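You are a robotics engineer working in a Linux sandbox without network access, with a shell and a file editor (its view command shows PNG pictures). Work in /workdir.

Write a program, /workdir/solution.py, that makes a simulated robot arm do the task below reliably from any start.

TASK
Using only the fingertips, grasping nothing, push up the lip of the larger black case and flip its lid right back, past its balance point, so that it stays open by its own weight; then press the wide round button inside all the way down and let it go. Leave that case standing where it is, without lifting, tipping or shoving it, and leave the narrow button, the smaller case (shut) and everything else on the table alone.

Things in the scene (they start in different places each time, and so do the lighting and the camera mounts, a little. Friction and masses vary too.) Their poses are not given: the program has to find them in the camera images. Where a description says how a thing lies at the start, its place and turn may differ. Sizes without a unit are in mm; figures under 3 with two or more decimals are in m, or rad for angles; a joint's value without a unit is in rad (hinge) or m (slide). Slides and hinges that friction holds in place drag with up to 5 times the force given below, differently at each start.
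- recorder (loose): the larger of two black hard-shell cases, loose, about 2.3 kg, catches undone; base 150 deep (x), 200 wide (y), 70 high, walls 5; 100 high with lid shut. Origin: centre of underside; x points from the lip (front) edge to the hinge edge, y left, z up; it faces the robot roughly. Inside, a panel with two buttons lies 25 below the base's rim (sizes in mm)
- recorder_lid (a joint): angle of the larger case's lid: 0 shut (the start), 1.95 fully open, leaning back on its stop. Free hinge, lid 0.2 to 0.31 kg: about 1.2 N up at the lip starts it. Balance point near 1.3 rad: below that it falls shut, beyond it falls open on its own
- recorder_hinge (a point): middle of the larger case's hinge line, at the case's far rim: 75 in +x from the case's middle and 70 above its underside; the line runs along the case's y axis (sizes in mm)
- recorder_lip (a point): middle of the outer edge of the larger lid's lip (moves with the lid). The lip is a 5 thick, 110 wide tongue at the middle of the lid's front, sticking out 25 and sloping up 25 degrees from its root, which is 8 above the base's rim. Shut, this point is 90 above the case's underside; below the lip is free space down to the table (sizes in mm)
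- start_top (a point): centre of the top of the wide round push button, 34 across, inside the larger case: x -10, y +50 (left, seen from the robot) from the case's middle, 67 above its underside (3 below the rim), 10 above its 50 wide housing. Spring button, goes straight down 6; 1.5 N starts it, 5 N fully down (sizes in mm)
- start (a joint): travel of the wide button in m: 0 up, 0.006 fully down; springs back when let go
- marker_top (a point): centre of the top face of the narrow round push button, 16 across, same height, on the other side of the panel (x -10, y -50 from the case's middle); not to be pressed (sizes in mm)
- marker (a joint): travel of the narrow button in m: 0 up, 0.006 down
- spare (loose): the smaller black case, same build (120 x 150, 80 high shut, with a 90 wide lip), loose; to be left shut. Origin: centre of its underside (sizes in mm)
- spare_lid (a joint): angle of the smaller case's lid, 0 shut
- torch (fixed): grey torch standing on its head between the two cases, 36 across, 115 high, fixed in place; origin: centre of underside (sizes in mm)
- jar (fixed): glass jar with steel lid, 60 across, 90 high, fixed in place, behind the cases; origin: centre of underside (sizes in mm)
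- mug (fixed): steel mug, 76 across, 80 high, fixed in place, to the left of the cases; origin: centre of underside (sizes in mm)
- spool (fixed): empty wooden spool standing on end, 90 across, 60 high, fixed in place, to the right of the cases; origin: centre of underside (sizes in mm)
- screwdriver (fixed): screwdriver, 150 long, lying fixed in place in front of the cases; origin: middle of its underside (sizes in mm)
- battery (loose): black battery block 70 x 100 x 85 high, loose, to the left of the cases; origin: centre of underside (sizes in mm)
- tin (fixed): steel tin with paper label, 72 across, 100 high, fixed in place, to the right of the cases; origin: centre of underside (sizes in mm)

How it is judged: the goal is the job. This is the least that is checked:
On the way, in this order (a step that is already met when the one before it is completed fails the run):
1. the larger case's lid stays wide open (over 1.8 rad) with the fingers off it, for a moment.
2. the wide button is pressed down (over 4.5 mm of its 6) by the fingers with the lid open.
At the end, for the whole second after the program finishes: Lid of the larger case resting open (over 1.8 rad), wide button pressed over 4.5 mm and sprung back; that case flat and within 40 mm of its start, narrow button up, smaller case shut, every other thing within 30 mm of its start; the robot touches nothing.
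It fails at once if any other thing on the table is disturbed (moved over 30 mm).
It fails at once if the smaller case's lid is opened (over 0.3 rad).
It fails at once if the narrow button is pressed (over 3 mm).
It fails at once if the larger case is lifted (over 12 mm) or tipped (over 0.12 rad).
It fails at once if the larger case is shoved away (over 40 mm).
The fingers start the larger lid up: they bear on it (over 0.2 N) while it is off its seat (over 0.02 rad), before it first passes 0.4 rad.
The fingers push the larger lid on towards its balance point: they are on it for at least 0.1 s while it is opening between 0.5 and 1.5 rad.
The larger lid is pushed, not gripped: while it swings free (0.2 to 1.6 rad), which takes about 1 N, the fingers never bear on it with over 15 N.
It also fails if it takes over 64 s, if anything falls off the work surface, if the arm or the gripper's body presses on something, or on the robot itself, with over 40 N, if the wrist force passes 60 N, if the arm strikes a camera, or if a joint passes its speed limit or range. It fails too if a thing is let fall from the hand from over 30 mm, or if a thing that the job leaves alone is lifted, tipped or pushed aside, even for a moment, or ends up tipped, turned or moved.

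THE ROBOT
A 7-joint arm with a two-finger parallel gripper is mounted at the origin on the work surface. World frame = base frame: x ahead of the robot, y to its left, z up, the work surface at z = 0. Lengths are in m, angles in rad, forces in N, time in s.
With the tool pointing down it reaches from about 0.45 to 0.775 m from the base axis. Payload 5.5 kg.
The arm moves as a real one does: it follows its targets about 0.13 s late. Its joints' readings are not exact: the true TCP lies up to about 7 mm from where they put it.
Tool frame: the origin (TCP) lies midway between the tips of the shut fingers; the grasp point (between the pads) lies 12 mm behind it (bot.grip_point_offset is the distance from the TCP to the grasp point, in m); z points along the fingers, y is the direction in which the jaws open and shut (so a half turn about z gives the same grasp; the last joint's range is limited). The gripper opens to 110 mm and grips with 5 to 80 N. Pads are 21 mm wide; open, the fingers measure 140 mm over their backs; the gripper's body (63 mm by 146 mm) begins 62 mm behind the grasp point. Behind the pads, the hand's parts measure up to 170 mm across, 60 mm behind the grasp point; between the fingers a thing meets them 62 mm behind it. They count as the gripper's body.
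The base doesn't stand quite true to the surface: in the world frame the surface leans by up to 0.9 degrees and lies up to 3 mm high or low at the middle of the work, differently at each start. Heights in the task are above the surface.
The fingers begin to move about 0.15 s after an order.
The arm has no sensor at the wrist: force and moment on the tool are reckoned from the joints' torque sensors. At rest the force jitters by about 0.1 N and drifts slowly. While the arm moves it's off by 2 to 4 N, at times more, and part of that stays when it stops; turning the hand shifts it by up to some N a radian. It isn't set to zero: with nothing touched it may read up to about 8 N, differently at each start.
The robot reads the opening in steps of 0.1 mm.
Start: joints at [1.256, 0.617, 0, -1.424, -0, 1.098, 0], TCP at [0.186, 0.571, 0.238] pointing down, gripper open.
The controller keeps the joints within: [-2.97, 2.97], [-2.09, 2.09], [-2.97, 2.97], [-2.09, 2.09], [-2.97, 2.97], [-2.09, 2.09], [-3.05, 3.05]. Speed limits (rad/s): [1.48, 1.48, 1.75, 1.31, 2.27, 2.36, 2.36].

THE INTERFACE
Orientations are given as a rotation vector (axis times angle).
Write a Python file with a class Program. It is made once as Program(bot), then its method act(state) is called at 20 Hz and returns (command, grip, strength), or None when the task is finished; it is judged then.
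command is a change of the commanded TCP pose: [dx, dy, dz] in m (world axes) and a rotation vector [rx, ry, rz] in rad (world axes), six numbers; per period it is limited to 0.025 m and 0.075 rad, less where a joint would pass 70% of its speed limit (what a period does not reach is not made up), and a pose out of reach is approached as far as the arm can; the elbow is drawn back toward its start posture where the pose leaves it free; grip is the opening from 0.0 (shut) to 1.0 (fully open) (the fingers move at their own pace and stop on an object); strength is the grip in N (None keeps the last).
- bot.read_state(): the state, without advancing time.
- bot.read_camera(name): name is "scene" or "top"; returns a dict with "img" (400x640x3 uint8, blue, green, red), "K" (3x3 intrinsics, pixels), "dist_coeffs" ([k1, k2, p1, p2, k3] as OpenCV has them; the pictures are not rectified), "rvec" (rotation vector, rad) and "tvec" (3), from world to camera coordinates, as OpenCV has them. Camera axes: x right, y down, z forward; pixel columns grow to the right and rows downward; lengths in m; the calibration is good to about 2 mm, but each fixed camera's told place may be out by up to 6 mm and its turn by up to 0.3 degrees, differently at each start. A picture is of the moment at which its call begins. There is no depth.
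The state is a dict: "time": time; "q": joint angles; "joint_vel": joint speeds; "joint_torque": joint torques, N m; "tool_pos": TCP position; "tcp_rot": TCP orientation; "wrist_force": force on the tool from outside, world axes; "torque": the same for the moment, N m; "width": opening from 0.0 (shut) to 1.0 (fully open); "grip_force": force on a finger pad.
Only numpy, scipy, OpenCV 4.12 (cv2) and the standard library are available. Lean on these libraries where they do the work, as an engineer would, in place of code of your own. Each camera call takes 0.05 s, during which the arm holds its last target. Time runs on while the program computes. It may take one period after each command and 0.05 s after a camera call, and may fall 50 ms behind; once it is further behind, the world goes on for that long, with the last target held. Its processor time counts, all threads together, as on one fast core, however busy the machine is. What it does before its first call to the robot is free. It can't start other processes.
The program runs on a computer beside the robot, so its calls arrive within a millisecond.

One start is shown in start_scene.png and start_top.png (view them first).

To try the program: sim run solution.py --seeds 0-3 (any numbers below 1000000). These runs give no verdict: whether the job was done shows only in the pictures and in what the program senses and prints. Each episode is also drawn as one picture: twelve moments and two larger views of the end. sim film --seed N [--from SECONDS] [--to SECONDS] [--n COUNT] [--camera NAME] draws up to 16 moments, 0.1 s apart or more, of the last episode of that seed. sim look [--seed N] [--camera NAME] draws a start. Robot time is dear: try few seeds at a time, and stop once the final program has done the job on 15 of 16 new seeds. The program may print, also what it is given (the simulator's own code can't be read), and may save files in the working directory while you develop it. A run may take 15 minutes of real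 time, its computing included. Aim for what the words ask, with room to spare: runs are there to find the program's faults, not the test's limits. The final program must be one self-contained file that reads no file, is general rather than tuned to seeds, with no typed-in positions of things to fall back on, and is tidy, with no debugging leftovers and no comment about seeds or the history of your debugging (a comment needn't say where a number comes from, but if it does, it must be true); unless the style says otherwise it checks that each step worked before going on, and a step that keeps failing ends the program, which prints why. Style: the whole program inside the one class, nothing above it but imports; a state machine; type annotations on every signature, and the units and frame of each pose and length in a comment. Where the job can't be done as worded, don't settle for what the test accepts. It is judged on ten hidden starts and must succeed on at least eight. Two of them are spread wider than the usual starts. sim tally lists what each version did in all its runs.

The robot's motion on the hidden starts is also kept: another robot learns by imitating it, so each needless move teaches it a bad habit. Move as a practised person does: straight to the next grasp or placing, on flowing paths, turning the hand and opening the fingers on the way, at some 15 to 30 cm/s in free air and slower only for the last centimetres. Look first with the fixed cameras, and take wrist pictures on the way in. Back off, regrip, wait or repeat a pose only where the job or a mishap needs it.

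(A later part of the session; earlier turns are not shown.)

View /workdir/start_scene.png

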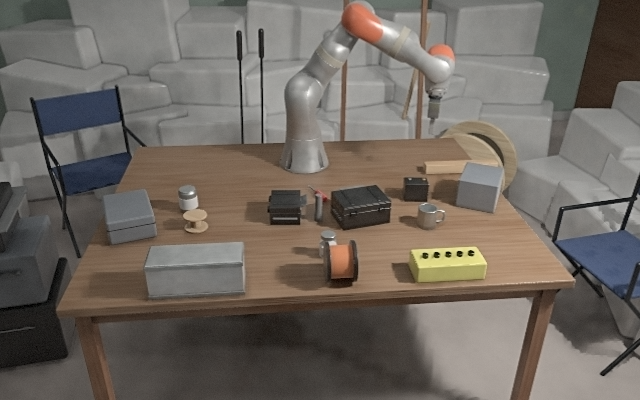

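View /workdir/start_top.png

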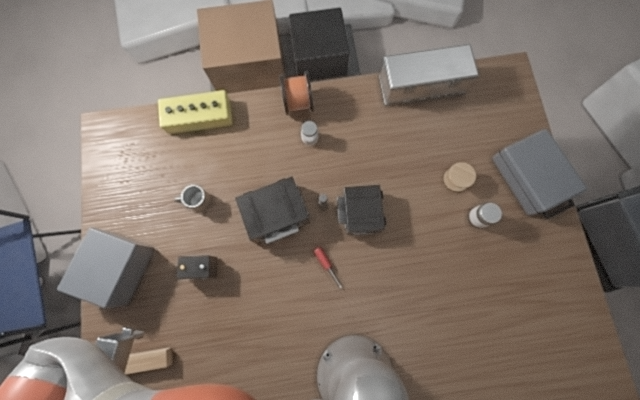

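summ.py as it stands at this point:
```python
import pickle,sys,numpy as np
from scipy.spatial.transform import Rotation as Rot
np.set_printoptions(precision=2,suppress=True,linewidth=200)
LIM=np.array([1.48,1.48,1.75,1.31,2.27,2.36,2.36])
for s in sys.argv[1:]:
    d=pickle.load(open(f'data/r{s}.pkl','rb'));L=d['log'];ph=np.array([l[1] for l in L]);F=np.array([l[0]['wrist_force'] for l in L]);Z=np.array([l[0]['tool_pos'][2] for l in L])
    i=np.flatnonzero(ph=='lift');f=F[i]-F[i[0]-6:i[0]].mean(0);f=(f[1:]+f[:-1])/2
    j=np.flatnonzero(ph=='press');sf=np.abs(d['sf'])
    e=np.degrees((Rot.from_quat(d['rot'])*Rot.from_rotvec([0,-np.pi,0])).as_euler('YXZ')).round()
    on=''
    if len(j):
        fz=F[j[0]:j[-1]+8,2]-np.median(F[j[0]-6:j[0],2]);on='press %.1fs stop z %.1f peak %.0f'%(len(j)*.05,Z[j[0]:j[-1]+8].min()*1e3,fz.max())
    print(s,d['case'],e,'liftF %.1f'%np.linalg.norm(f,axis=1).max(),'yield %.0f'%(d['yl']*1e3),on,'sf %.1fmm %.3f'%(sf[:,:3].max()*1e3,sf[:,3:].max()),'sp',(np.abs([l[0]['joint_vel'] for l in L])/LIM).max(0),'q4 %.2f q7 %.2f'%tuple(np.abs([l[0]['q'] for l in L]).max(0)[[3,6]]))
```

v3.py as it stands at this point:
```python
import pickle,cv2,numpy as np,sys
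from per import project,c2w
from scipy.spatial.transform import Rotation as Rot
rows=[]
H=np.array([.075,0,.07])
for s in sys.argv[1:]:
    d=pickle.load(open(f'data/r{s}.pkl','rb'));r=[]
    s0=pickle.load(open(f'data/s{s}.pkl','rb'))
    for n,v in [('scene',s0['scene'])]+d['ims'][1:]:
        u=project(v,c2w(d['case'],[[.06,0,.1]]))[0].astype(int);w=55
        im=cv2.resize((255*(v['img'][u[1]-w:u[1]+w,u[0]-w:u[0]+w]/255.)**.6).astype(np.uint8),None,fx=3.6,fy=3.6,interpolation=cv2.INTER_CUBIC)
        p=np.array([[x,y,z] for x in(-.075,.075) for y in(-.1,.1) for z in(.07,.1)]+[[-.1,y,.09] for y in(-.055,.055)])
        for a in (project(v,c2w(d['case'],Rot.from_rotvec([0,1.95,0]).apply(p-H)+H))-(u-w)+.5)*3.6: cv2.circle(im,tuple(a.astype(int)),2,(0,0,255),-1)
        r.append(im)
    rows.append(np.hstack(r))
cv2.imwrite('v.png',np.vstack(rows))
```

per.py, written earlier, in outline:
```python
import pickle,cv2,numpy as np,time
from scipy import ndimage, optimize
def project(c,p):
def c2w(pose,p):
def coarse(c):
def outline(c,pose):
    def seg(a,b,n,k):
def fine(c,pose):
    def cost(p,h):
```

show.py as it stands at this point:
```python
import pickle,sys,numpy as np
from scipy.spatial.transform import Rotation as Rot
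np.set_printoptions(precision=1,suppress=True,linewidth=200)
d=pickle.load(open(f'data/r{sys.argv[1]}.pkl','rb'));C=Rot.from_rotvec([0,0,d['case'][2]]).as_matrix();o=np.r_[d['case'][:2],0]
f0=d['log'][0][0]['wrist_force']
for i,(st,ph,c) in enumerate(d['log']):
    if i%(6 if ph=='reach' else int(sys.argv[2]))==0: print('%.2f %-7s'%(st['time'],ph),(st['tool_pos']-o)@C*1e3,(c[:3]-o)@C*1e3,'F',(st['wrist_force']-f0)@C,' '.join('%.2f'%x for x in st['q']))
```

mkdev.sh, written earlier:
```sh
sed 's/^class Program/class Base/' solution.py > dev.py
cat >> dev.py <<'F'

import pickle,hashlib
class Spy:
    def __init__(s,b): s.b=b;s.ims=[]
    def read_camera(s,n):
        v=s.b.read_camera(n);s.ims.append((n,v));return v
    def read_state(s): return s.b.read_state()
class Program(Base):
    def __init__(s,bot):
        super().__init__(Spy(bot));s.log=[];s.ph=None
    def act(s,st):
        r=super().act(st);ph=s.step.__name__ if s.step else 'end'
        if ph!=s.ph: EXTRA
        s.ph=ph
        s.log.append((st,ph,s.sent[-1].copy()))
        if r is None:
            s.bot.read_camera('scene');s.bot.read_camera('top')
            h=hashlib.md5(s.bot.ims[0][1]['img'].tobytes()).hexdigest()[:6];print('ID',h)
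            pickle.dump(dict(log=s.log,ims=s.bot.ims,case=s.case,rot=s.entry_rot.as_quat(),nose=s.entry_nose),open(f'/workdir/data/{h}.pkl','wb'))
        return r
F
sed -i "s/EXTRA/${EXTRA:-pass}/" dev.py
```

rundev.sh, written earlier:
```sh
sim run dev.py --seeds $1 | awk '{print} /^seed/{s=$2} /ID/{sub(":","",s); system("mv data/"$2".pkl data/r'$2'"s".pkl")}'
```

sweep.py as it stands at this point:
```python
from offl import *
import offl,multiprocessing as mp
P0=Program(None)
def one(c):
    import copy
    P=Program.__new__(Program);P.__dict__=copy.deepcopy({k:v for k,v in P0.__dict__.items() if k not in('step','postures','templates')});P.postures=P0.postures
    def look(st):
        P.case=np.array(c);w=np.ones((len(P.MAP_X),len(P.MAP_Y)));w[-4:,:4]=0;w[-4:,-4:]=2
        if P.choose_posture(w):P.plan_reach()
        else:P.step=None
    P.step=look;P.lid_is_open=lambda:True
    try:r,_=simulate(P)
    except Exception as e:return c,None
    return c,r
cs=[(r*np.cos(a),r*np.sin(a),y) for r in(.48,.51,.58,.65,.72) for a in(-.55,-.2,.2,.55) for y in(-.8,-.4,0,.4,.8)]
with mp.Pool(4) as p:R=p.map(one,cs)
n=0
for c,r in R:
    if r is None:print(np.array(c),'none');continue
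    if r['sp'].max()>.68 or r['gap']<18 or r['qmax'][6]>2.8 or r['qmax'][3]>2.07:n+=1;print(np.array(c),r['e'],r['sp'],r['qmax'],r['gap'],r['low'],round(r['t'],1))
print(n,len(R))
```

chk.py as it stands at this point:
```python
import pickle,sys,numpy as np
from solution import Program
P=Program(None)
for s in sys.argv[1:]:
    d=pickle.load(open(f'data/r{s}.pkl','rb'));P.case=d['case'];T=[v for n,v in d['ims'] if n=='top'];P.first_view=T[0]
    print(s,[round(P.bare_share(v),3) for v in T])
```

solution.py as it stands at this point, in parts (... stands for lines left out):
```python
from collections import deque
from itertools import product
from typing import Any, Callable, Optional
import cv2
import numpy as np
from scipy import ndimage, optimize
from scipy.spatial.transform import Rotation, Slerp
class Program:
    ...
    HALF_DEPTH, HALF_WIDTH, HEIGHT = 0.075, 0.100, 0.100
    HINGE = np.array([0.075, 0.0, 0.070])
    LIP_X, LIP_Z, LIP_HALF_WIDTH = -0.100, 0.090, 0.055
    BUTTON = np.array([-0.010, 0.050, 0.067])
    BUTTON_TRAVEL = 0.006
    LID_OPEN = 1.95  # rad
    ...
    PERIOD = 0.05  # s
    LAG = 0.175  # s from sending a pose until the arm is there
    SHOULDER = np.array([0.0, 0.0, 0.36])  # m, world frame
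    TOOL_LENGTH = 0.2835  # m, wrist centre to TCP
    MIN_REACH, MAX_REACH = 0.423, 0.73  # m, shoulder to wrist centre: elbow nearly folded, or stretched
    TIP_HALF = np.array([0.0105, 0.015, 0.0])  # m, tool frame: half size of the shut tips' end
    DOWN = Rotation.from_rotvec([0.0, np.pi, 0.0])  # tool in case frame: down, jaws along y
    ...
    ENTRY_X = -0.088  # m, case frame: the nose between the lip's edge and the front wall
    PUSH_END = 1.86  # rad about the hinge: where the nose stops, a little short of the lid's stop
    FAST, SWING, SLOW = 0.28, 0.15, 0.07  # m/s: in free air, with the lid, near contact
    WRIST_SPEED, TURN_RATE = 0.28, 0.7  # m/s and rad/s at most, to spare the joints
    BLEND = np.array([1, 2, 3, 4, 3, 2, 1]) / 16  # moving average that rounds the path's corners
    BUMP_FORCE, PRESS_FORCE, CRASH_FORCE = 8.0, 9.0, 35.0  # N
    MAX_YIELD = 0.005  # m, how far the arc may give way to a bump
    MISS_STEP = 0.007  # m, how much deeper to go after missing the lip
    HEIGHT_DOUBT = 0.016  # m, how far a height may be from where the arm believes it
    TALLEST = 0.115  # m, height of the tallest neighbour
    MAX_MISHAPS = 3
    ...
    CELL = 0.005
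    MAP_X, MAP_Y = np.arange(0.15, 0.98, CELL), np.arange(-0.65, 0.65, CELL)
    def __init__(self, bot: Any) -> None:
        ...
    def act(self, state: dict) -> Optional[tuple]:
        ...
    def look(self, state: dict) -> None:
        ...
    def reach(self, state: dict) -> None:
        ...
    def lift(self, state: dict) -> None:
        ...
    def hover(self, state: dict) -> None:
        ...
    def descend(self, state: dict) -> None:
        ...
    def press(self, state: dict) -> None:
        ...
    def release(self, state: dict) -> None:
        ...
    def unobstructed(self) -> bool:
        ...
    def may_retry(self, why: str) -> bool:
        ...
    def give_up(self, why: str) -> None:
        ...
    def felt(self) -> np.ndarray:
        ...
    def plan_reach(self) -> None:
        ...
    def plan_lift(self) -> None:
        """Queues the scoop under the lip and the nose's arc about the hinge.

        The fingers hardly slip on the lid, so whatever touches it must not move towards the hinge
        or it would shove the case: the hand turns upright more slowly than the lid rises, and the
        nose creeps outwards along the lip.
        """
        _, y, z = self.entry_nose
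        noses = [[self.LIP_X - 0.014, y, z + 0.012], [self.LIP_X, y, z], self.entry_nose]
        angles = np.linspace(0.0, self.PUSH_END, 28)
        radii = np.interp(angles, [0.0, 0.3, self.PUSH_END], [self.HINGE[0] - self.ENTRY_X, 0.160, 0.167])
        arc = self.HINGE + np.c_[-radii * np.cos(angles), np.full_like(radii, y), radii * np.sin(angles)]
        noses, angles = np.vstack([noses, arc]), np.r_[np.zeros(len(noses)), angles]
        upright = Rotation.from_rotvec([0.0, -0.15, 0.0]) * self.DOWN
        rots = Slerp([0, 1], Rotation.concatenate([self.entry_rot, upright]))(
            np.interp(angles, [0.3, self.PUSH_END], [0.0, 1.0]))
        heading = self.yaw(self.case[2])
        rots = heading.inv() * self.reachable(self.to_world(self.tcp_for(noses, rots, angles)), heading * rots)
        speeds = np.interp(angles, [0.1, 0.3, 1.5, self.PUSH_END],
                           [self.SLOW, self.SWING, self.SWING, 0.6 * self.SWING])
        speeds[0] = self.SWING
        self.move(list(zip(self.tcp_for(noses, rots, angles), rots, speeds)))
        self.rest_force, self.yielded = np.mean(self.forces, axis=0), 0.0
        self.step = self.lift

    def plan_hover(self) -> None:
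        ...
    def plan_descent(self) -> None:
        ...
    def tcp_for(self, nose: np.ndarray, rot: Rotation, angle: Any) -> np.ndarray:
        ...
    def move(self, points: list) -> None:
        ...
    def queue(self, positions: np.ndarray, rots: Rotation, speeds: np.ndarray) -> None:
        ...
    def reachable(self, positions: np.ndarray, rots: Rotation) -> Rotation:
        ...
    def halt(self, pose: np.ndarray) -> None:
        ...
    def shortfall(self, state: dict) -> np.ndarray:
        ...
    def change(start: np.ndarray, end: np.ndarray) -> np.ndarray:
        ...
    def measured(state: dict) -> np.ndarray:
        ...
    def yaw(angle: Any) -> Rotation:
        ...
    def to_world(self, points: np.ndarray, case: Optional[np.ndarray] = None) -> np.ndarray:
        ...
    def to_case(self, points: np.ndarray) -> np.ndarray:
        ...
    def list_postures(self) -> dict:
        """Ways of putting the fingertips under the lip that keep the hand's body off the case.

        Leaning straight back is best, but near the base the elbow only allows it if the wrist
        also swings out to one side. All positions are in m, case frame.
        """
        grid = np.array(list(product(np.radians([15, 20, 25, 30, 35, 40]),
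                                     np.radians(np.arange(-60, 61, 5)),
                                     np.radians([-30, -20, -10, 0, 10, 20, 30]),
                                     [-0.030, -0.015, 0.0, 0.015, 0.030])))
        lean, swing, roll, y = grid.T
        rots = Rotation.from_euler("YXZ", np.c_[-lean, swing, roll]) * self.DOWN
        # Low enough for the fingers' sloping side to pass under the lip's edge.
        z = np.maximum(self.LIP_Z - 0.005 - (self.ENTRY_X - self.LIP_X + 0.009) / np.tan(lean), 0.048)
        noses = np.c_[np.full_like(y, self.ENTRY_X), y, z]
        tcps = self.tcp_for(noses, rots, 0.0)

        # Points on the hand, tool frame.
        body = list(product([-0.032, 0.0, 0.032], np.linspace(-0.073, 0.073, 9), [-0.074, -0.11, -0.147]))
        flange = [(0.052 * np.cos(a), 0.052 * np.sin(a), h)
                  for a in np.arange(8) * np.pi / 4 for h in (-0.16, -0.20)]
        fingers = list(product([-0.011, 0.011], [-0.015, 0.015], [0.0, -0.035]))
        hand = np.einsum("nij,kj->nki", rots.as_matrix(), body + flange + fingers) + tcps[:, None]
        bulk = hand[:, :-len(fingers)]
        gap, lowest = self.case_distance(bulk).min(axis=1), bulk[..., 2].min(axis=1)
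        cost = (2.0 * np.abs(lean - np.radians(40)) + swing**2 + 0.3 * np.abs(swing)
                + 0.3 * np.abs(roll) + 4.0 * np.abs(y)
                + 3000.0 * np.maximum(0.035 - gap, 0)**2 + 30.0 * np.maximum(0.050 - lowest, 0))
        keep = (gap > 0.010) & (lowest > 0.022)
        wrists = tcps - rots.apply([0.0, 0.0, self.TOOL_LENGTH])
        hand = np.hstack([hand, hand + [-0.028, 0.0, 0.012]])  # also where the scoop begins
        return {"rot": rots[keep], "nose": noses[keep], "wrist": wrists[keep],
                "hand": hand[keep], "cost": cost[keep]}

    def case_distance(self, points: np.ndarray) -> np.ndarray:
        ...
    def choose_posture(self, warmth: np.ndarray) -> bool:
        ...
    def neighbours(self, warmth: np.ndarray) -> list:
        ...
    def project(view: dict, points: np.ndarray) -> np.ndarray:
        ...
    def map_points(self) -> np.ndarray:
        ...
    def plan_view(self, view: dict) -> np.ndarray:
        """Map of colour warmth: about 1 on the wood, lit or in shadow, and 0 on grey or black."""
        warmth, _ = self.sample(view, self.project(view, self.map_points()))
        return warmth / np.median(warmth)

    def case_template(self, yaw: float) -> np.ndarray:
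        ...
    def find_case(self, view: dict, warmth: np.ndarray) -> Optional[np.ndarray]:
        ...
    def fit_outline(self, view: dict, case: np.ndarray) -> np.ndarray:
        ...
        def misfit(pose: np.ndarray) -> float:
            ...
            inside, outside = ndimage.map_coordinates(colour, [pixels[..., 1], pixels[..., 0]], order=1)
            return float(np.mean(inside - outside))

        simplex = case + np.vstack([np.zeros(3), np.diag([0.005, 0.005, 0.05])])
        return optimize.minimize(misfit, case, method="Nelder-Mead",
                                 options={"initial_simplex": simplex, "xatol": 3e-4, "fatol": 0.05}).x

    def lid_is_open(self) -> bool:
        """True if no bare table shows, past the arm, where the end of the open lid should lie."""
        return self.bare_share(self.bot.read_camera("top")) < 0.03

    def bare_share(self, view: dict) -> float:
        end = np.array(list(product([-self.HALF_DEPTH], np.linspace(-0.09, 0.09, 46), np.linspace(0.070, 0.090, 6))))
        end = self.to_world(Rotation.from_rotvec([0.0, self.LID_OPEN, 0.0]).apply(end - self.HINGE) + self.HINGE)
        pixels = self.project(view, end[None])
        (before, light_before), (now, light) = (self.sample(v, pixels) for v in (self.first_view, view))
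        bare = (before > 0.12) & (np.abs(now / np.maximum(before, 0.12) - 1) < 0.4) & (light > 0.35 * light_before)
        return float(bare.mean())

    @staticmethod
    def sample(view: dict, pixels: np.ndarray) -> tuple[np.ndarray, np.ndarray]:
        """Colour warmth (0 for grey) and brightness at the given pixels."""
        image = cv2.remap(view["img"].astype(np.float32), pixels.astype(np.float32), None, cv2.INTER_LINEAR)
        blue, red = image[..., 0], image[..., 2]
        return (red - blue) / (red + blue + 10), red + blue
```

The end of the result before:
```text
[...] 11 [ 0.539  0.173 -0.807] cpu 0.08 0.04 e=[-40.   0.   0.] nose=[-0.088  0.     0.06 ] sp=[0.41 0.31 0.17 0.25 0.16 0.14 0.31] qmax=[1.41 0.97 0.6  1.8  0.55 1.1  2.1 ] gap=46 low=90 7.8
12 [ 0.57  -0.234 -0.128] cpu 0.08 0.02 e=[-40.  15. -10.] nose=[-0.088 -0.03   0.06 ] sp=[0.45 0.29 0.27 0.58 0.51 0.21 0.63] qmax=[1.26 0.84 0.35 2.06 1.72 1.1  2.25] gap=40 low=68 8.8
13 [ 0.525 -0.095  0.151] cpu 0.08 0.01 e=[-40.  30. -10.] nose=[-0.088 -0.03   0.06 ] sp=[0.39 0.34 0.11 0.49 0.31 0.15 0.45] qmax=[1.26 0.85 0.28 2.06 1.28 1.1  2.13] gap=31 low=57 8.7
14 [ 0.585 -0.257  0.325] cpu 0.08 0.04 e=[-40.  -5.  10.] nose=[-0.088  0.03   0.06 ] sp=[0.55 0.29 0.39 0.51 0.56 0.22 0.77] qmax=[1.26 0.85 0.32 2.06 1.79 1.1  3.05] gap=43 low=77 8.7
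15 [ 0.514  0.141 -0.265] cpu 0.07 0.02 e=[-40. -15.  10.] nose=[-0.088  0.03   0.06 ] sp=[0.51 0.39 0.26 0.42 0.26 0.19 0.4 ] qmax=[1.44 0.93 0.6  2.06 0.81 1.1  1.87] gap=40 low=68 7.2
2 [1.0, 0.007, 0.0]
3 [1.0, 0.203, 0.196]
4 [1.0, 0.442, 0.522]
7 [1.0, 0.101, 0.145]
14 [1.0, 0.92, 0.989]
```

```bash
cd /workdir; python3 - <<'E'
s=open('solution.py').read()
s=s.replace("[0.0, 0.3, self.PUSH_END], [self.HINGE[0] - self.ENTRY_X, 0.160, 0.167]","[0.0, 0.25, 0.55, self.PUSH_END], [self.HINGE[0] - self.ENTRY_X, 0.160, 0.159, 0.168]")
s=s.replace("np.abs(lean - np.radians(40))","np.abs(lean - np.radians(37))")
s=s[:s.index("    def lid_is_open")]+'''    def lid_is_open(self) -> bool:
        """True if no bare table shows, past the arm, where the end of the open lid should lie."""
        return self.bare_share(self.bot.read_camera("top")) < 0.03

    def bare_share(self, view: dict) -> float:
        """Share of the open lid's front wall at whose place the picture still shows wood."""
        wall = np.array(list(product([-self.HALF_DEPTH], np.linspace(-0.09, 0.09, 46),
                                     np.linspace(0.065, 0.090, 7))))  # m, case frame, lid shut
        wall = Rotation.from_rotvec([0.0, self.LID_OPEN, 0.0]).apply(wall - self.HINGE) + self.HINGE
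        before, now = (self.colours(v, self.to_world(wall)[None]) for v in (self.first_view, view))
        tint = now / now.sum(axis=-1, keepdims=True) - before / before.sum(axis=-1, keepdims=True)
        bare = ((self.warmth(before) > 0.12) & (self.warmth(now) > 0.6 * self.warmth(before))
                & (tint[..., 2] - tint[..., 1] < 0.05) & (now.sum(axis=-1) > 0.35 * before.sum(axis=-1)))
        return float(bare.mean())

    def colours(self, view: dict, points: np.ndarray) -> np.ndarray:
        """Blue, green and red (each above 0) seen at a grid of world-frame points (m)."""
        pixels = self.project(view, points).astype(np.float32)
        return cv2.remap(view["img"].astype(np.float32), pixels, None, cv2.INTER_LINEAR) + 5

    @staticmethod
    def warmth(colours: np.ndarray) -> np.ndarray:
        """Excess of red over blue: 0 for grey and black, and the same on lit and shaded wood."""
        return (colours[..., 2] - colours[..., 0]) / (colours[..., 2] + colours[..., 0])
'''
s=s.replace("warmth, _ = self.sample(view, self.project(view, self.map_points()))","warmth = self.warmth(self.colours(view, self.map_points()))")
open('solution.py','w').write(s)
s=open('track.py').read()
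E
python3 chk.py 2 3 4 7 14; sed -i "s/>.68/>.75/; s/r\['qmax'\]\[6\]>2.8/r['qmax'][6]>2.85/" sweep.py; OMP_NUM_THREADS=1 python3 sweep.py
cat >> mkdev.sh <<'E'
if [ -n "$OFF" ]; then cat >> dev.py <<F
    def find_case(s,v,w):
        c=super().find_case(v,w);s.true=c.copy();c[:2]+=$OFF*np.array([np.cos(c[2]),np.sin(c[2])]);return c
F
sed -i 's/case=s.case,/case=s.true,/' dev.py; fi
sed -i 's/case=s.case,/case=s.case0,/; s/^        s.ph=ph/        s.ph=ph;s.case0=getattr(s,"case0",s.case.copy())/' dev.py
E
bash mkdev.sh; for s in 7 8 14; do bash rundev.sh $s; done; python3 summ.py 7 8 14;python3 chk.py 7 8 14; python3 v3.py 7 8 14
```

View /workdir/v.png

```text
2 [1.0, 0.009, 0.0]
3 [1.0, 0.127, 0.134]
4 [0.997, 0.425, 0.497]
7 [1.0, 0.093, 0.124]
14 [1.0, 0.848, 0.935]
[ 0.554 -0.34  -0.4  ] [-35.  15.  -0.] [0.5  0.27 0.39 0.62 0.61 0.23 0.76] [1.26 0.91 0.4  2.06 1.84 1.14 2.32] 32 77 9.0
[ 0.637 -0.129  0.   ] [-40.  15.  -0.] [0.55 0.3  0.43 0.64 0.67 0.25 0.85] [1.26 0.91 0.38 2.06 1.89 1.13 2.49] 36 76 8.3
[0.637 0.129 0.4  ] [-40.  15.  -0.] [0.65 0.32 0.52 0.64 0.71 0.25 0.92] [1.26 0.91 0.36 2.06 1.9  1.13 2.56] 36 76 7.6
[0.554 0.34  0.8  ] [-40.  10.  -0.] [1.53 1.01 1.5  0.64 0.51 0.67 0.86] [1.26 1.18 1.   2.06 1.25 1.13 2.12] 39 81 7.0
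[ 0.614 -0.376 -0.4  ] [-40.  15.  -0.] [0.57 0.31 0.51 0.75 0.73 0.29 0.91] [1.26 1.06 0.42 2.03 1.95 1.1  2.4 ] 32 76 8.9
[ 0.706 -0.143  0.   ] [-40.  15.  -0.] [0.56 0.31 0.48 0.74 0.58 0.28 0.78] [1.26 1.05 0.39 2.01 1.8  1.1  2.37] 32 76 8.3
[0.706 0.143 0.4  ] [-40.  15.  -0.] [0.78 0.78 0.72 0.74 0.43 0.49 0.73] [1.26 1.14 0.92 2.01 1.4  1.1  2.22] 32 76 7.5
[0.614 0.376 0.8  ] [-40.  10.  -0.] [0.88 0.57 0.84 0.75 0.32 0.37 0.53] [1.26 1.06 0.82 2.01 0.83 1.1  1.58] 37 81 6.9
8 100
seed 7: ran (25.95 s, 0.05 s of it while the program computed)
  peaks (forces smoothed over 0.04 s; joint_speed as a share of its limit): {'wrist_N': 5.88, 'joint_speed': 0.7}
  printed:
    Trying again: the lid is not open.
    Trying again: the lid is not open.
    Trying again: the lid is not open.
    Stopped: the lid is not open.
    ID 523f40
seed 7 drawn, picture: /workdir/pics/film_24_7.png
1 run
seed 8: ran (10.6 s)
  peaks (forces smoothed over 0.04 s; joint_speed as a share of its limit): {'wrist_N': 11.08, 'joint_speed': 0.5}
  printed:
    Done: the lid is open and the button has been pressed.
    ID 6ab8ae
seed 8 drawn, picture: /workdir/pics/film_25_8.png
1 run
seed 14: ran (25.5 s)
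  peaks (forces smoothed over 0.04 s; joint_speed as a share of its limit): {'wrist_N': 6.84, 'joint_speed': 0.7}
  printed:
    Trying again: the lid is not open.
    Trying again: the lid is not open.
    Trying again: the lid is not open.
    Stopped: the lid is not open.
    ID b48caa
seed 14 drawn, picture: /workdir/pics/film_26_14.png
1 run
7 [ 0.6  -0.2  -0.12] [-35.  15.  -0.] liftF 6.3 yield 0  sf 6.0mm 0.031 sp [0.7  0.44 0.51 0.62 0.5  0.31 0.67] q4 2.07 q7 2.32
8 [0.49 0.27 0.41] [-35. -35.  30.] liftF 5.8 yield 0 press 1.7s stop z 64.3 peak 15 sf 1.4mm 0.000 sp [0.5  0.46 0.31 0.47 0.33 0.22 0.41] q4 2.06 q7 1.25
14 [ 0.58 -0.26  0.32] [-35.  -5.   0.] liftF 7.9 yield 0  sf 4.6mm 0.026 sp [0.7  0.41 0.5  0.5  0.39 0.29 0.57] q4 2.06 q7 2.63
7 [1.0, 0.047, 0.084, 0.087, 0.102, 0.075]
8 [0.994, 0.022, 0.056]
14 [1.0, 0.087, 0.065, 0.09, 0.121, 0.075]
Traceback (most recent call last):
  File "/workdir/v3.py", line 16, in <module>
    cv2.imwrite('v.png',np.vstack(rows))
                        ~~~~~~~~~^^^^^^
ValueError: all the input array dimensions except for the concatenation axis must match exactly, but along dimension 1, the array at index 0 has size 2772 and the array at index 1 has size 1584
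```

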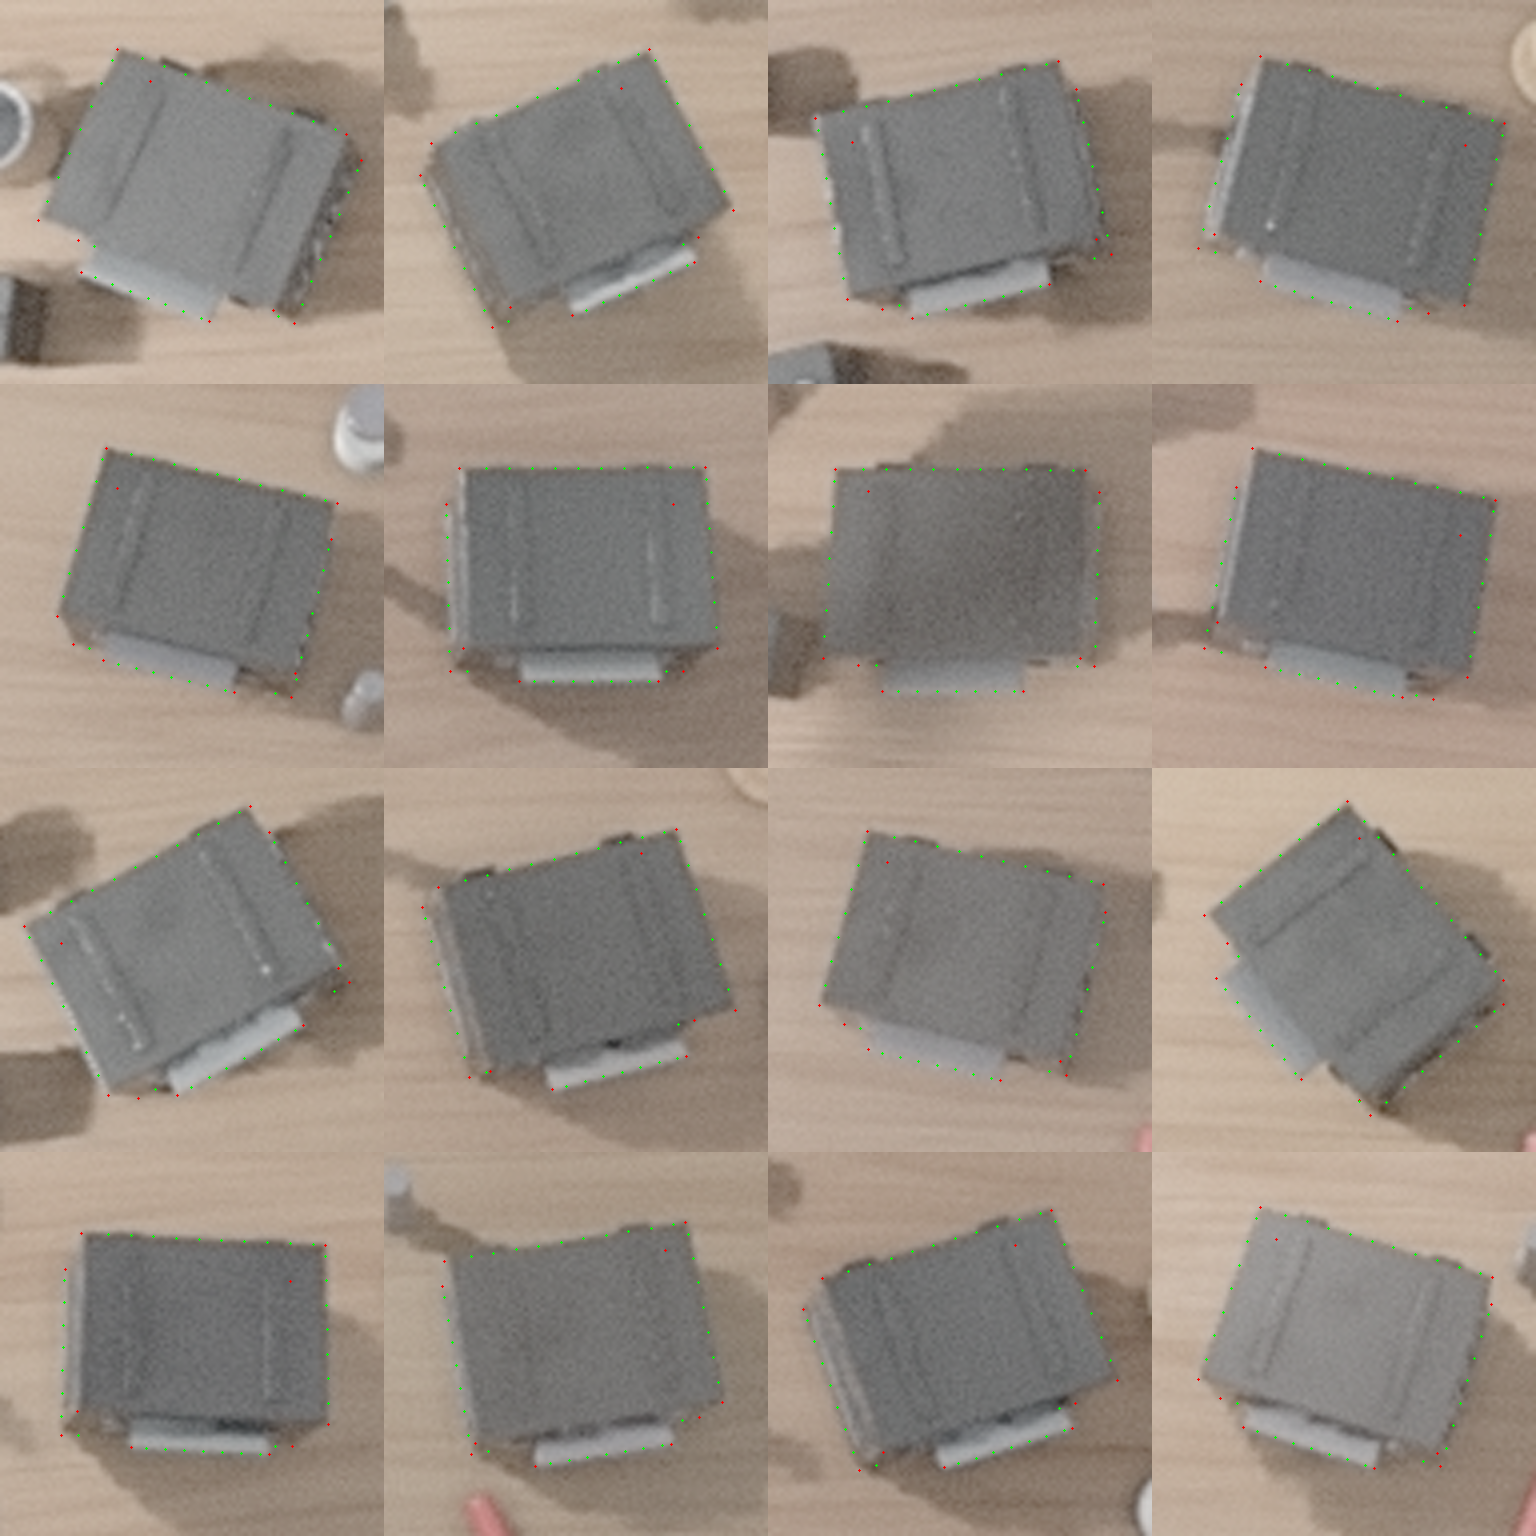

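```bash
cd /workdir; cat > v5.py <<'E'
import pickle,cv2,numpy as np,sys
from solution import Program
from per import project,c2w
from scipy.spatial.transform import Rotation as Rot
H=np.array([.075,0,.07]);o=[]
for s in sys.argv[1:]:
    d=pickle.load(open(f'data/r{s}.pkl','rb'));T=[v for n,v in d['ims'] if n=='top'];S=[v for n,v in d['ims'] if n=='scene']
    for v in (T[1],S[-1]):
        u=project(v,c2w(d['case'],[[.08,0,.12]]))[0].astype(int);w=50
        im=cv2.resize((255*(v['img'][u[1]-w:u[1]+w,u[0]-w:u[0]+w]/255.)**.7).astype(np.uint8),None,fx=4.5,fy=4.5,interpolation=cv2.INTER_CUBIC)
        p=np.array([[x,y,z] for x in(-.075,) for y in(-.1,.1) for z in(.07,.1)]+[[-.1,y,.09] for y in(-.055,.055)])
        for a in (project(v,c2w(d['case'],Rot.from_rotvec([0,1.95,0]).apply(p-H)+H))-(u-w)+.5)*4.5: cv2.circle(im,tuple(a.astype(int)),2,(0,0,255),-1)
        cv2.putText(im,s,(5,20),0,.7,(0,255,255),2);o.append(im)
while len(o)%4:o.append(o[0]*0)
cv2.imwrite('v.png',np.vstack([np.hstack(o[i:i+4]) for i in range(0,len(o),4)]))
E
python3 v5.py 2 3 4 7 8 14
```

View /workdir/v.png

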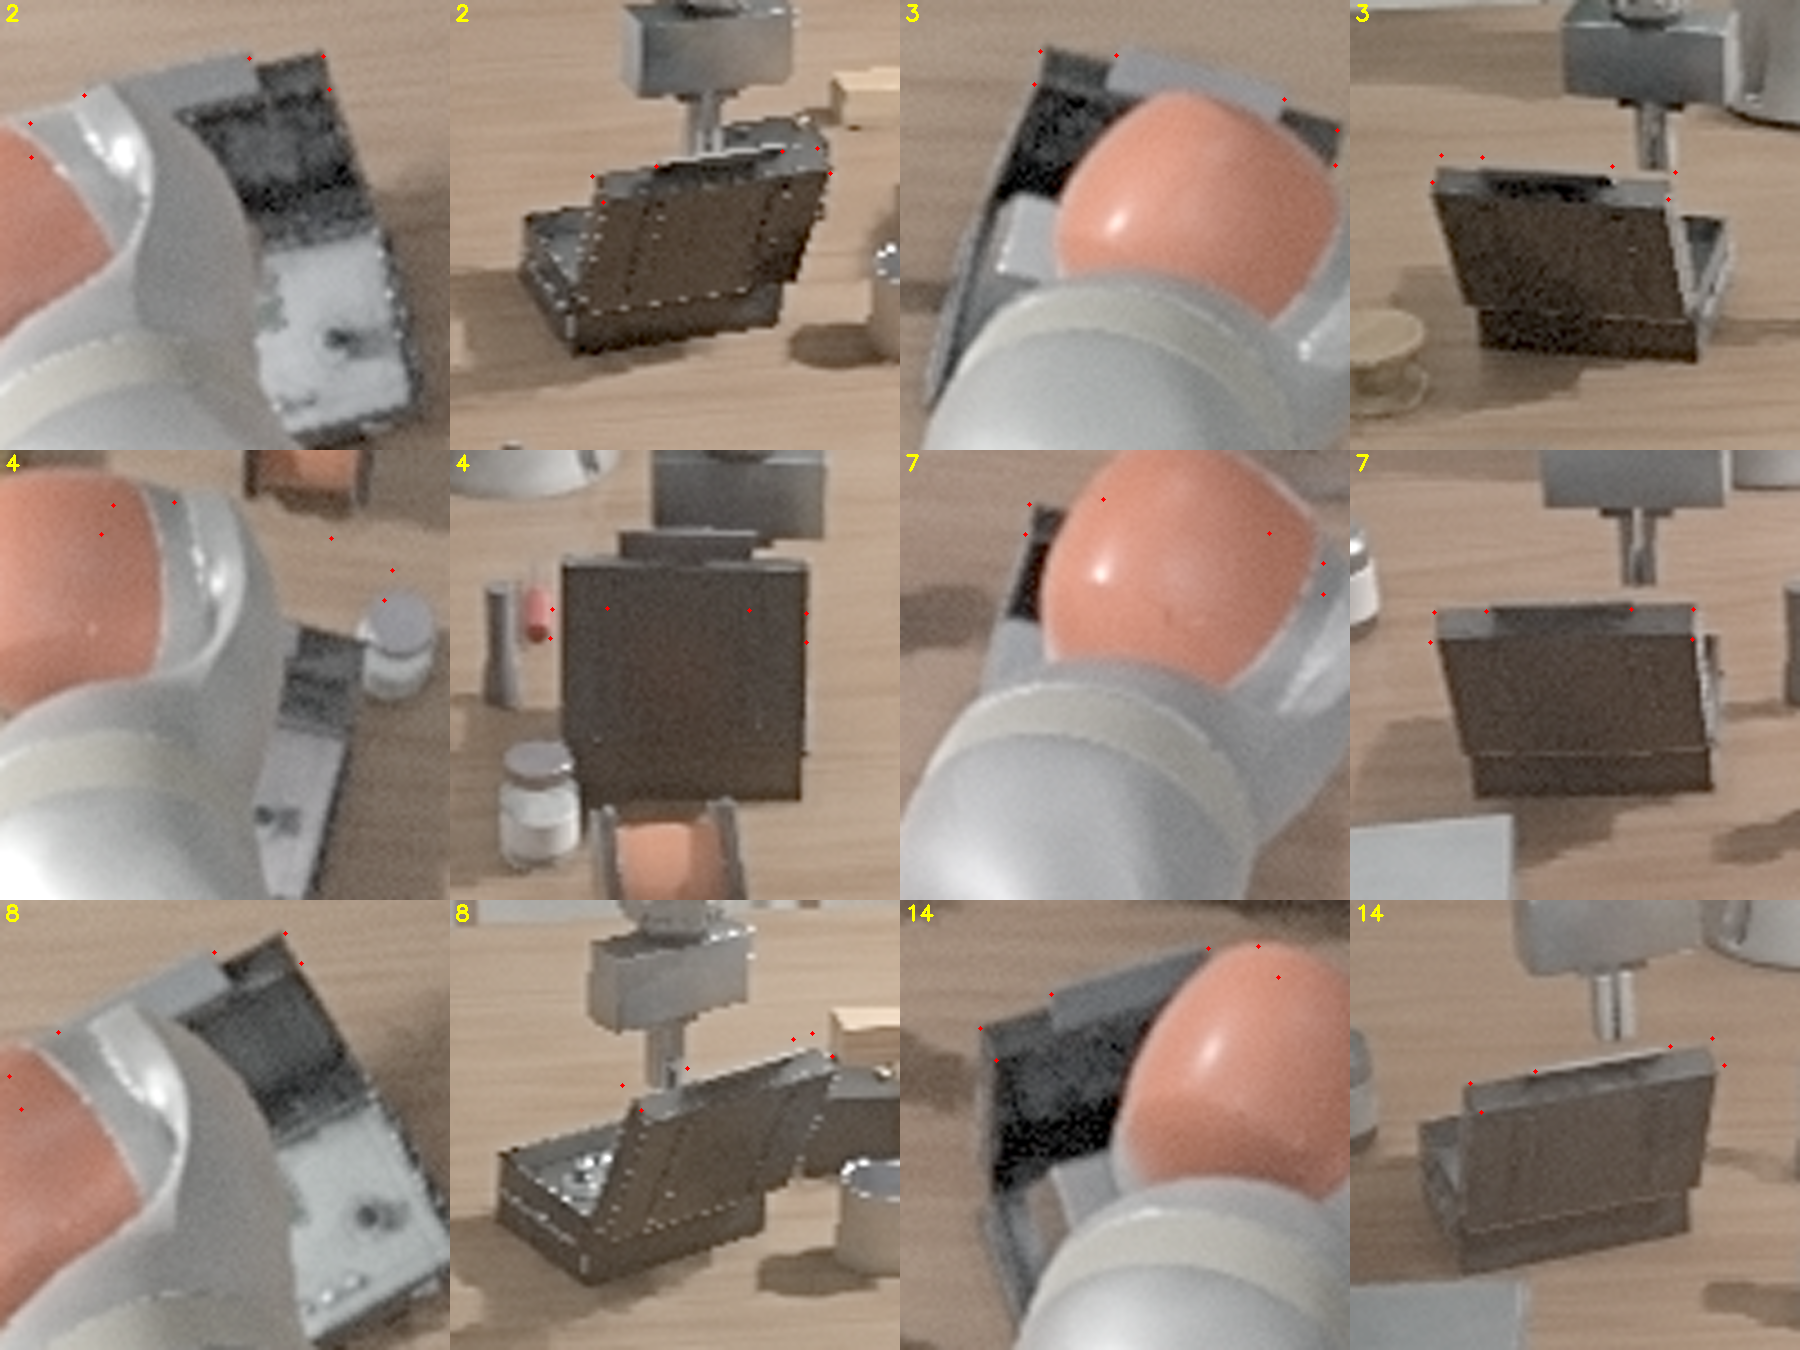

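```bash
cd /workdir; python3 - <<'E'
s=open('solution.py').read()
a=s.index("    def lid_is_open");b=s.index("    def colours")
s=s[:a]+'''    def lid_is_open(self) -> bool:
        """True if no patch of bare table shows, past the arm, where the open lid should lie."""
        return self.bare_area(self.bot.read_camera("top")) < 1e-4

    def bare_area(self, view: dict) -> float:
        """Area (m^2) of the open lid at whose place the top picture still shows wood."""
        step = 0.003
        x, y = np.meshgrid(np.arange(-self.HALF_DEPTH, 0.03, step), np.arange(-0.093, 0.094, step))
        lid = np.dstack([x, y, np.full_like(x, 0.085)]).reshape(-1, 3)  # m, case frame, lid shut
        lid = Rotation.from_rotvec([0.0, self.LID_OPEN, 0.0]).apply(lid - self.HINGE) + self.HINGE
        before, now = (self.colours(v, self.to_world(lid).reshape(*x.shape, 3)) for v in (self.first_view, view))
        tint = now / now.sum(axis=-1, keepdims=True) - before / before.sum(axis=-1, keepdims=True)
        light = now.sum(axis=-1) / before.sum(axis=-1)
        orange = ndimage.binary_dilation(tint[..., 2] - tint[..., 1] > 0.07, iterations=2)  # the arm's caps
        bare = ((self.warmth(before) > 0.1) & (self.warmth(now) > 0.7 * self.warmth(before))
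                & (light > 0.45) & (light < 1.15) & ~orange)
        return float(ndimage.binary_opening(bare, np.ones((3, 3))).sum() * step**2)

'''+s[b:]
open('solution.py','w').write(s)
E
sed -i 's/round(P.bare_share(v),3)/round(P.bare_area(v)*1e6)/' chk.py; python3 chk.py 2 3 4 7 8 14
for s in 7 8 14; do python3 show.py $s 3 | awk '$2=="lift" && n++<22' | cut -c1-85; echo; done;  python3 show.py 8 2 | grep press | cut -c1-85
```

```text
2 [19845, 0, 0]
3 [19845, 0, 0]
4 [19035, 3528, 4113]
7 [19845, 0, 0, 0, 0, 0]
8 [19845, 0, 0]
14 [19845, 126, 0, 0, 0, 81]
4.00 lift    [-137.     4.   125.6] [-137.9   -2.7  101.5] F [-0.6 -3.4  0.5] -0.77 0
4.15 lift    [-137.5   -1.9  104.3] [-131.8   -3.4   80.9] F [-2.7 -5.8  0.9] -0.81 0
4.30 lift    [-132.2   -3.3   83.9] [-123.5   -3.    64.8] F [-1.7 -4.9  2.1] -0.85 0
4.45 lift    [-124.4   -3.1   67.5] [-115.6   -3.5   56.3] F [ 0.1 -2.9  0.1] -0.89 0
4.60 lift    [-116.5   -3.5   57.9] [-106.9   -4.    52.2] F [-2.5 -3.1  0.9] -0.91 0
4.75 lift    [-108.3   -4.    53.1] [-99.8  -4.2  54.6] F [-2.2 -3.6  0.6] -0.90 0.81
4.90 lift    [-101.4   -4.1   54.7] [-98.2  -4.1  63.5] F [-2.  -4.1  0.8] -0.88 0.80
5.05 lift    [-98.8  -4.1  62.5] [-97.5  -3.5  74. ] F [-1.4 -5.3  0.9] -0.86 0.78 0.
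5.20 lift    [-97.8  -3.6  72.7] [-95.7  -2.5  86. ] F [-3.  -3.8 -0.2] -0.85 0.75 0.
5.35 lift    [-96.2  -2.9  84.5] [-92.   -1.3 101.8] F [-4.7 -6.8 -1.3] -0.83 0.72 0.
5.50 lift    [-92.7  -1.8  99.8] [-85.5  -0.6 121.5] F [-6.7 -5.5 -3.1] -0.81 0.69 0.
5.65 lift    [-86.6  -0.9 118.6] [-76.2  -0.6 141.6] F [-4.3 -7.1 -0.3] -0.76 0.64 0.
5.80 lift    [-77.6  -0.7 138.3] [-64.6  -1.1 160.6] F [-5.3 -3.9 -0.5] -0.67 0.59 0.
5.95 lift    [-66.2  -0.9 157.4] [-50.9  -2.1 178.2] F [-5.7 -5.1  0.1] -0.56 0.55 0.
6.10 lift    [-52.7  -1.6 175.2] [-35.   -3.4 193.7] F [-3.  -4.1  0.7] -0.45 0.54 -0
6.25 lift    [-37.1  -2.8 191.1] [-17.2  -4.9 207. ] F [-3.1 -3.3  0.7] -0.37 0.54 -0
6.40 lift    [-19.6  -4.4 204.7] [  2.3  -6.6 217.7] F [-3.6 -2.3  1.6] -0.30 0.55 -0
6.55 lift    [ -0.3  -6.2 215.8] [ 23.   -8.4 225.7] F [-1.9 -2.4  1.6] -0.26 0.58 -0
6.70 lift    [ 20.2  -8.  224.2] [ 44.4 -10.1 230.9] F [-2.1 -1.4  0.2] -0.23 0.62 -0
6.85 lift    [ 41.4  -9.8 229.9] [ 65.  -11.8 233.4] F [-1.8 -3.   1.2] -0.21 0.67 -0
7.00 lift    [ 62.  -11.5 232.8] [ 83.2 -13.1 233.4] F [-2.  -3.2  0.9] -0.20 0.73 -0
7.15 lift    [ 80.5 -12.9 233.2] [ 98.8 -14.1 231.8] F [-2.  -2.9  1.7] -0.19 0.79 -0

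1.85 lift    [-135.3   47.5  138. ] [-139.    35.3  110.5] F [ 0.2  4.4 -1.9] 1.59 0.
2.00 lift    [-138.4   37.4  113.8] [-136.5   32.5   89. ] F [-0.3  5.  -2.1] 1.60 0.
2.15 lift    [-136.4   33.5   91.9] [-128.5   31.9   69.1] F [ 0.2  4.6 -2.9] 1.61 0.
2.30 lift    [-129.5   32.3   72.1] [-120.2   31.8   55.6] F [ 0.4  4.7 -3.8] 1.62 0.
2.45 lift    [-121.4   32.    57.8] [-112.2   32.1   48.7] F [ 0.1  4.7 -2.7] 1.62 0.
2.60 lift    [-113.3   32.2   49.9] [-103.4   32.3   46.7] F [-2.2  3.6 -3.2] 1.63 1.
2.75 lift    [-104.9   32.4   47.4] [-98.7  32.3  52.2] F [-2.1  2.8 -3.7] 1.63 1.04 
2.90 lift    [-99.8  32.4  51.9] [-98.   31.7  62.2] F [-0.7  3.7 -5.7] 1.62 1.03 -0.
3.05 lift    [-98.3  31.9  61. ] [-96.8  30.   72.8] F [ 0.4  3.1 -4.8] 1.62 1.00 -0.
3.20 lift    [-97.1  30.6  71.3] [-94.8  27.7  84.7] F [-1.4  6.6 -4.8] 1.61 0.97 -0.
3.35 lift    [-95.2  28.4  83.2] [-91.4  24.8  99.9] F [-0.9  6.4 -6.8] 1.60 0.94 -0.
3.50 lift    [-91.9  25.6  98. ] [-86.   21.2 118.9] F [-1.5  5.3 -5.9] 1.59 0.89 -0.
3.65 lift    [-86.7  22.2 116.3] [-78.2  17.6 139.4] F [-0.3  6.2 -6.3] 1.56 0.83 -0.
3.80 lift    [-79.3  18.8 136.2] [-68.   15.1 159. ] F [-0.2  5.6 -4.9] 1.51 0.75 -0.
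3.95 lift    [-69.5  16.1 155.7] [-55.3  14.3 177.4] F [-0.4  5.1 -4.4] 1.44 0.66 -0.
4.10 lift    [-57.2  14.9 174.1] [-40.2  14.2 193.9] F [-1.8  5.9 -4.9] 1.34 0.58 -0.
4.25 lift    [-42.3  14.5 190.8] [-22.8  14.1 207.9] F [-1.3  6.2 -4.2] 1.23 0.53 -0.
4.40 lift    [-25.3  14.3 205.3] [ -3.6  14.1 219.2] F [-1.   6.2 -2.9] 1.12 0.50 -0.
4.55 lift    [ -6.3  14.3 217.2] [ 17.1  14.1 227.7] F [-2.9  7.3 -1.5] 1.01 0.49 -0.
4.70 lift    [ 14.2  14.3 226.1] [ 38.6  15.  233. ] F [-0.4  7.8 -0.6] 0.91 0.50 -0.
4.85 lift    [ 35.6  15.1 231.9] [ 59.7  18.  235. ] F [-0.4  5.4 -2.3] 0.82 0.53 -0.
5.00 lift    [ 56.7  17.8 234.5] [ 78.4  21.9 234.6] F [-0.6  6.4 -0.7] 0.75 0.57 -0.

4.10 lift    [-125.7   36.   138.2] [-134.4   29.3  113.5] F [ 0.4  1.5 -0.3] -1.01 0
4.25 lift    [-133.5   30.   116.3] [-134.6   26.6   92.4] F [-0.2  2.8  1.3] -1.07 0
4.40 lift    [-134.4   26.9   95.1] [-127.2   26.3   72.3] F [-0.8  0.8 -0.6] -1.12 0
4.55 lift    [-128.2   26.1   75. ] [-118.8   26.3   58.5] F [-0.3  2.8 -0.6] -1.18 0
4.70 lift    [-120.2   26.2   60.5] [-110.5   26.3   51.7] F [-0.7  0.3 -2.2] -1.22 0
4.85 lift    [-111.9   26.3   52.8] [-101.6   26.3   50.1] F [ 0.6  0.9 -1.3] -1.24 0
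5.00 lift    [-103.4   26.4   50.7] [-97.1  26.3  56. ] F [-0.6  0.9 -1.1] -1.24 0.90
5.15 lift    [-98.4  26.4  55.4] [-96.4  26.2  66.2] F [ 1.1  1.1 -2.3] -1.20 0.87 0.
5.30 lift    [-96.9  26.3  64.8] [-95.1  25.9  77.3] F [ 1.2  1.5 -2.8] -1.16 0.83 0.
5.45 lift    [-95.6  26.   75.8] [-92.3  25.4  91.1] F [-0.4  1.4 -3. ] -1.12 0.79 0.
5.60 lift    [-93.   25.7  89.2] [-87.   25.  109.5] F [-2.9  3.8 -5.9] -1.07 0.74 0.
5.75 lift    [-88.1  25.2 106.7] [-78.9  24.9 130. ] F [-2.6  2.3 -2.3] -1.00 0.68 0.
5.90 lift    [-80.2  25.  126.6] [-68.5  25.1 149.9] F [-2.9  2.7 -1.3] -0.88 0.62 0.
6.05 lift    [-69.8  25.3 146.6] [-56.   25.4 168.6] F [-1.5  1.6 -1.3] -0.75 0.57 0.
6.20 lift    [-57.5  25.6 165.7] [-41.2  25.9 185.6] F [ 0.7  2.1 -2.9] -0.64 0.54 0.
6.35 lift    [-43.1  26.  183. ] [-24.3  26.4 200.3] F [-2.9  1.5 -1.4] -0.54 0.53 -0
6.50 lift    [-26.5  26.4 198.1] [ -5.5  26.9 212.6] F [-1.9 -0.8 -2.3] -0.46 0.53 -0
6.65 lift    [ -8.   26.9 210.7] [ 14.8  27.5 222.2] F [-1.5  1.5 -0.1] -0.40 0.54 -0
6.80 lift    [ 12.   27.5 220.7] [ 36.2  28.1 228.9] F [-1.6 -0.9 -1.4] -0.34 0.57 -0
6.95 lift    [ 33.2  28.1 227.8] [ 57.6  28.7 232.6] F [-2.   1.3 -0.6] -0.30 0.61 -0
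7.10 lift    [ 54.4  28.7 231.9] [ 77.   29.2 233.5] F [-2.4  1.2 -0.9] -0.27 0.65 -0
7.25 lift    [ 74.   29.2 233.3] [ 93.6  29.6 232.5] F [-0.6  0.8 -1.2] -0.25 0.69 -0

6.80 press   [-9.5 49.9 82.1] [-10.   50.   76.4] F [ 0.8  4.7 -1. ] 0.63 0.76 -0.04 
6.90 press   [-9.5 49.9 78.2] [-10.   50.   74.7] F [ 2.6  4.9 -0.7] 0.62 0.77 -0.04 
7.00 press   [-9.5 49.9 75.9] [-10.  50.  73.] F [ 1.7  5.6 -0.3] 0.62 0.78 -0.04 -1.
7.10 press   [-9.4 49.9 74.1] [-10.   50.   71.3] F [ 1.5  6.8 -0.6] 0.62 0.78 -0.04 
7.20 press   [-9.4 49.9 72.4] [-10.   50.   69.6] F [ 0.7  5.6 -0.3] 0.62 0.78 -0.03 
7.30 press   [-9.4 49.9 70.7] [-10.   50.   67.9] F [ 0.6  5.5 -1.1] 0.62 0.78 -0.03 
7.40 press   [-9.4 49.9 69. ] [-10.   50.   66.9] F [-1.2  4.1  2.9] 0.62 0.79 -0.03 
7.50 press   [-9.4 49.9 67.6] [-10.   50.   66.6] F [-0.2  4.7  4.2] 0.62 0.79 -0.03 
7.60 press   [-9.4 49.9 66.9] [-10.   50.   66.3] F [-0.4  5.   5. ] 0.62 0.79 -0.03 
7.70 press   [-9.4 49.9 66.5] [-10.  50.  66.] F [-0.6  5.3  5.4] 0.62 0.79 -0.03 -1.
7.80 press   [-9.4 49.9 66.2] [-10.   50.   65.7] F [-0.8  5.2  5.9] 0.62 0.79 -0.03 
7.90 press   [-9.4 49.9 65.9] [-10.   50.   65.4] F [-0.7  5.1  5.7] 0.62 0.79 -0.03 
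8.00 press   [-9.4 49.9 65.6] [-10.   50.   65.1] F [-0.9  4.9  6.1] 0.62 0.79 -0.03 
8.10 press   [-9.4 49.9 65.3] [-10.   50.   64.8] F [-1.5  4.6  6.8] 0.61 0.79 -0.03 
8.20 press   [-9.4 49.9 65. ] [-10.   50.   64.5] F [-1.3  4.2  6.7] 0.61 0.80 -0.02 
8.30 press   [-9.4 49.9 64.7] [-10.   50.   64.2] F [-1.2  4.5  6.2] 0.61 0.80 -0.02
```

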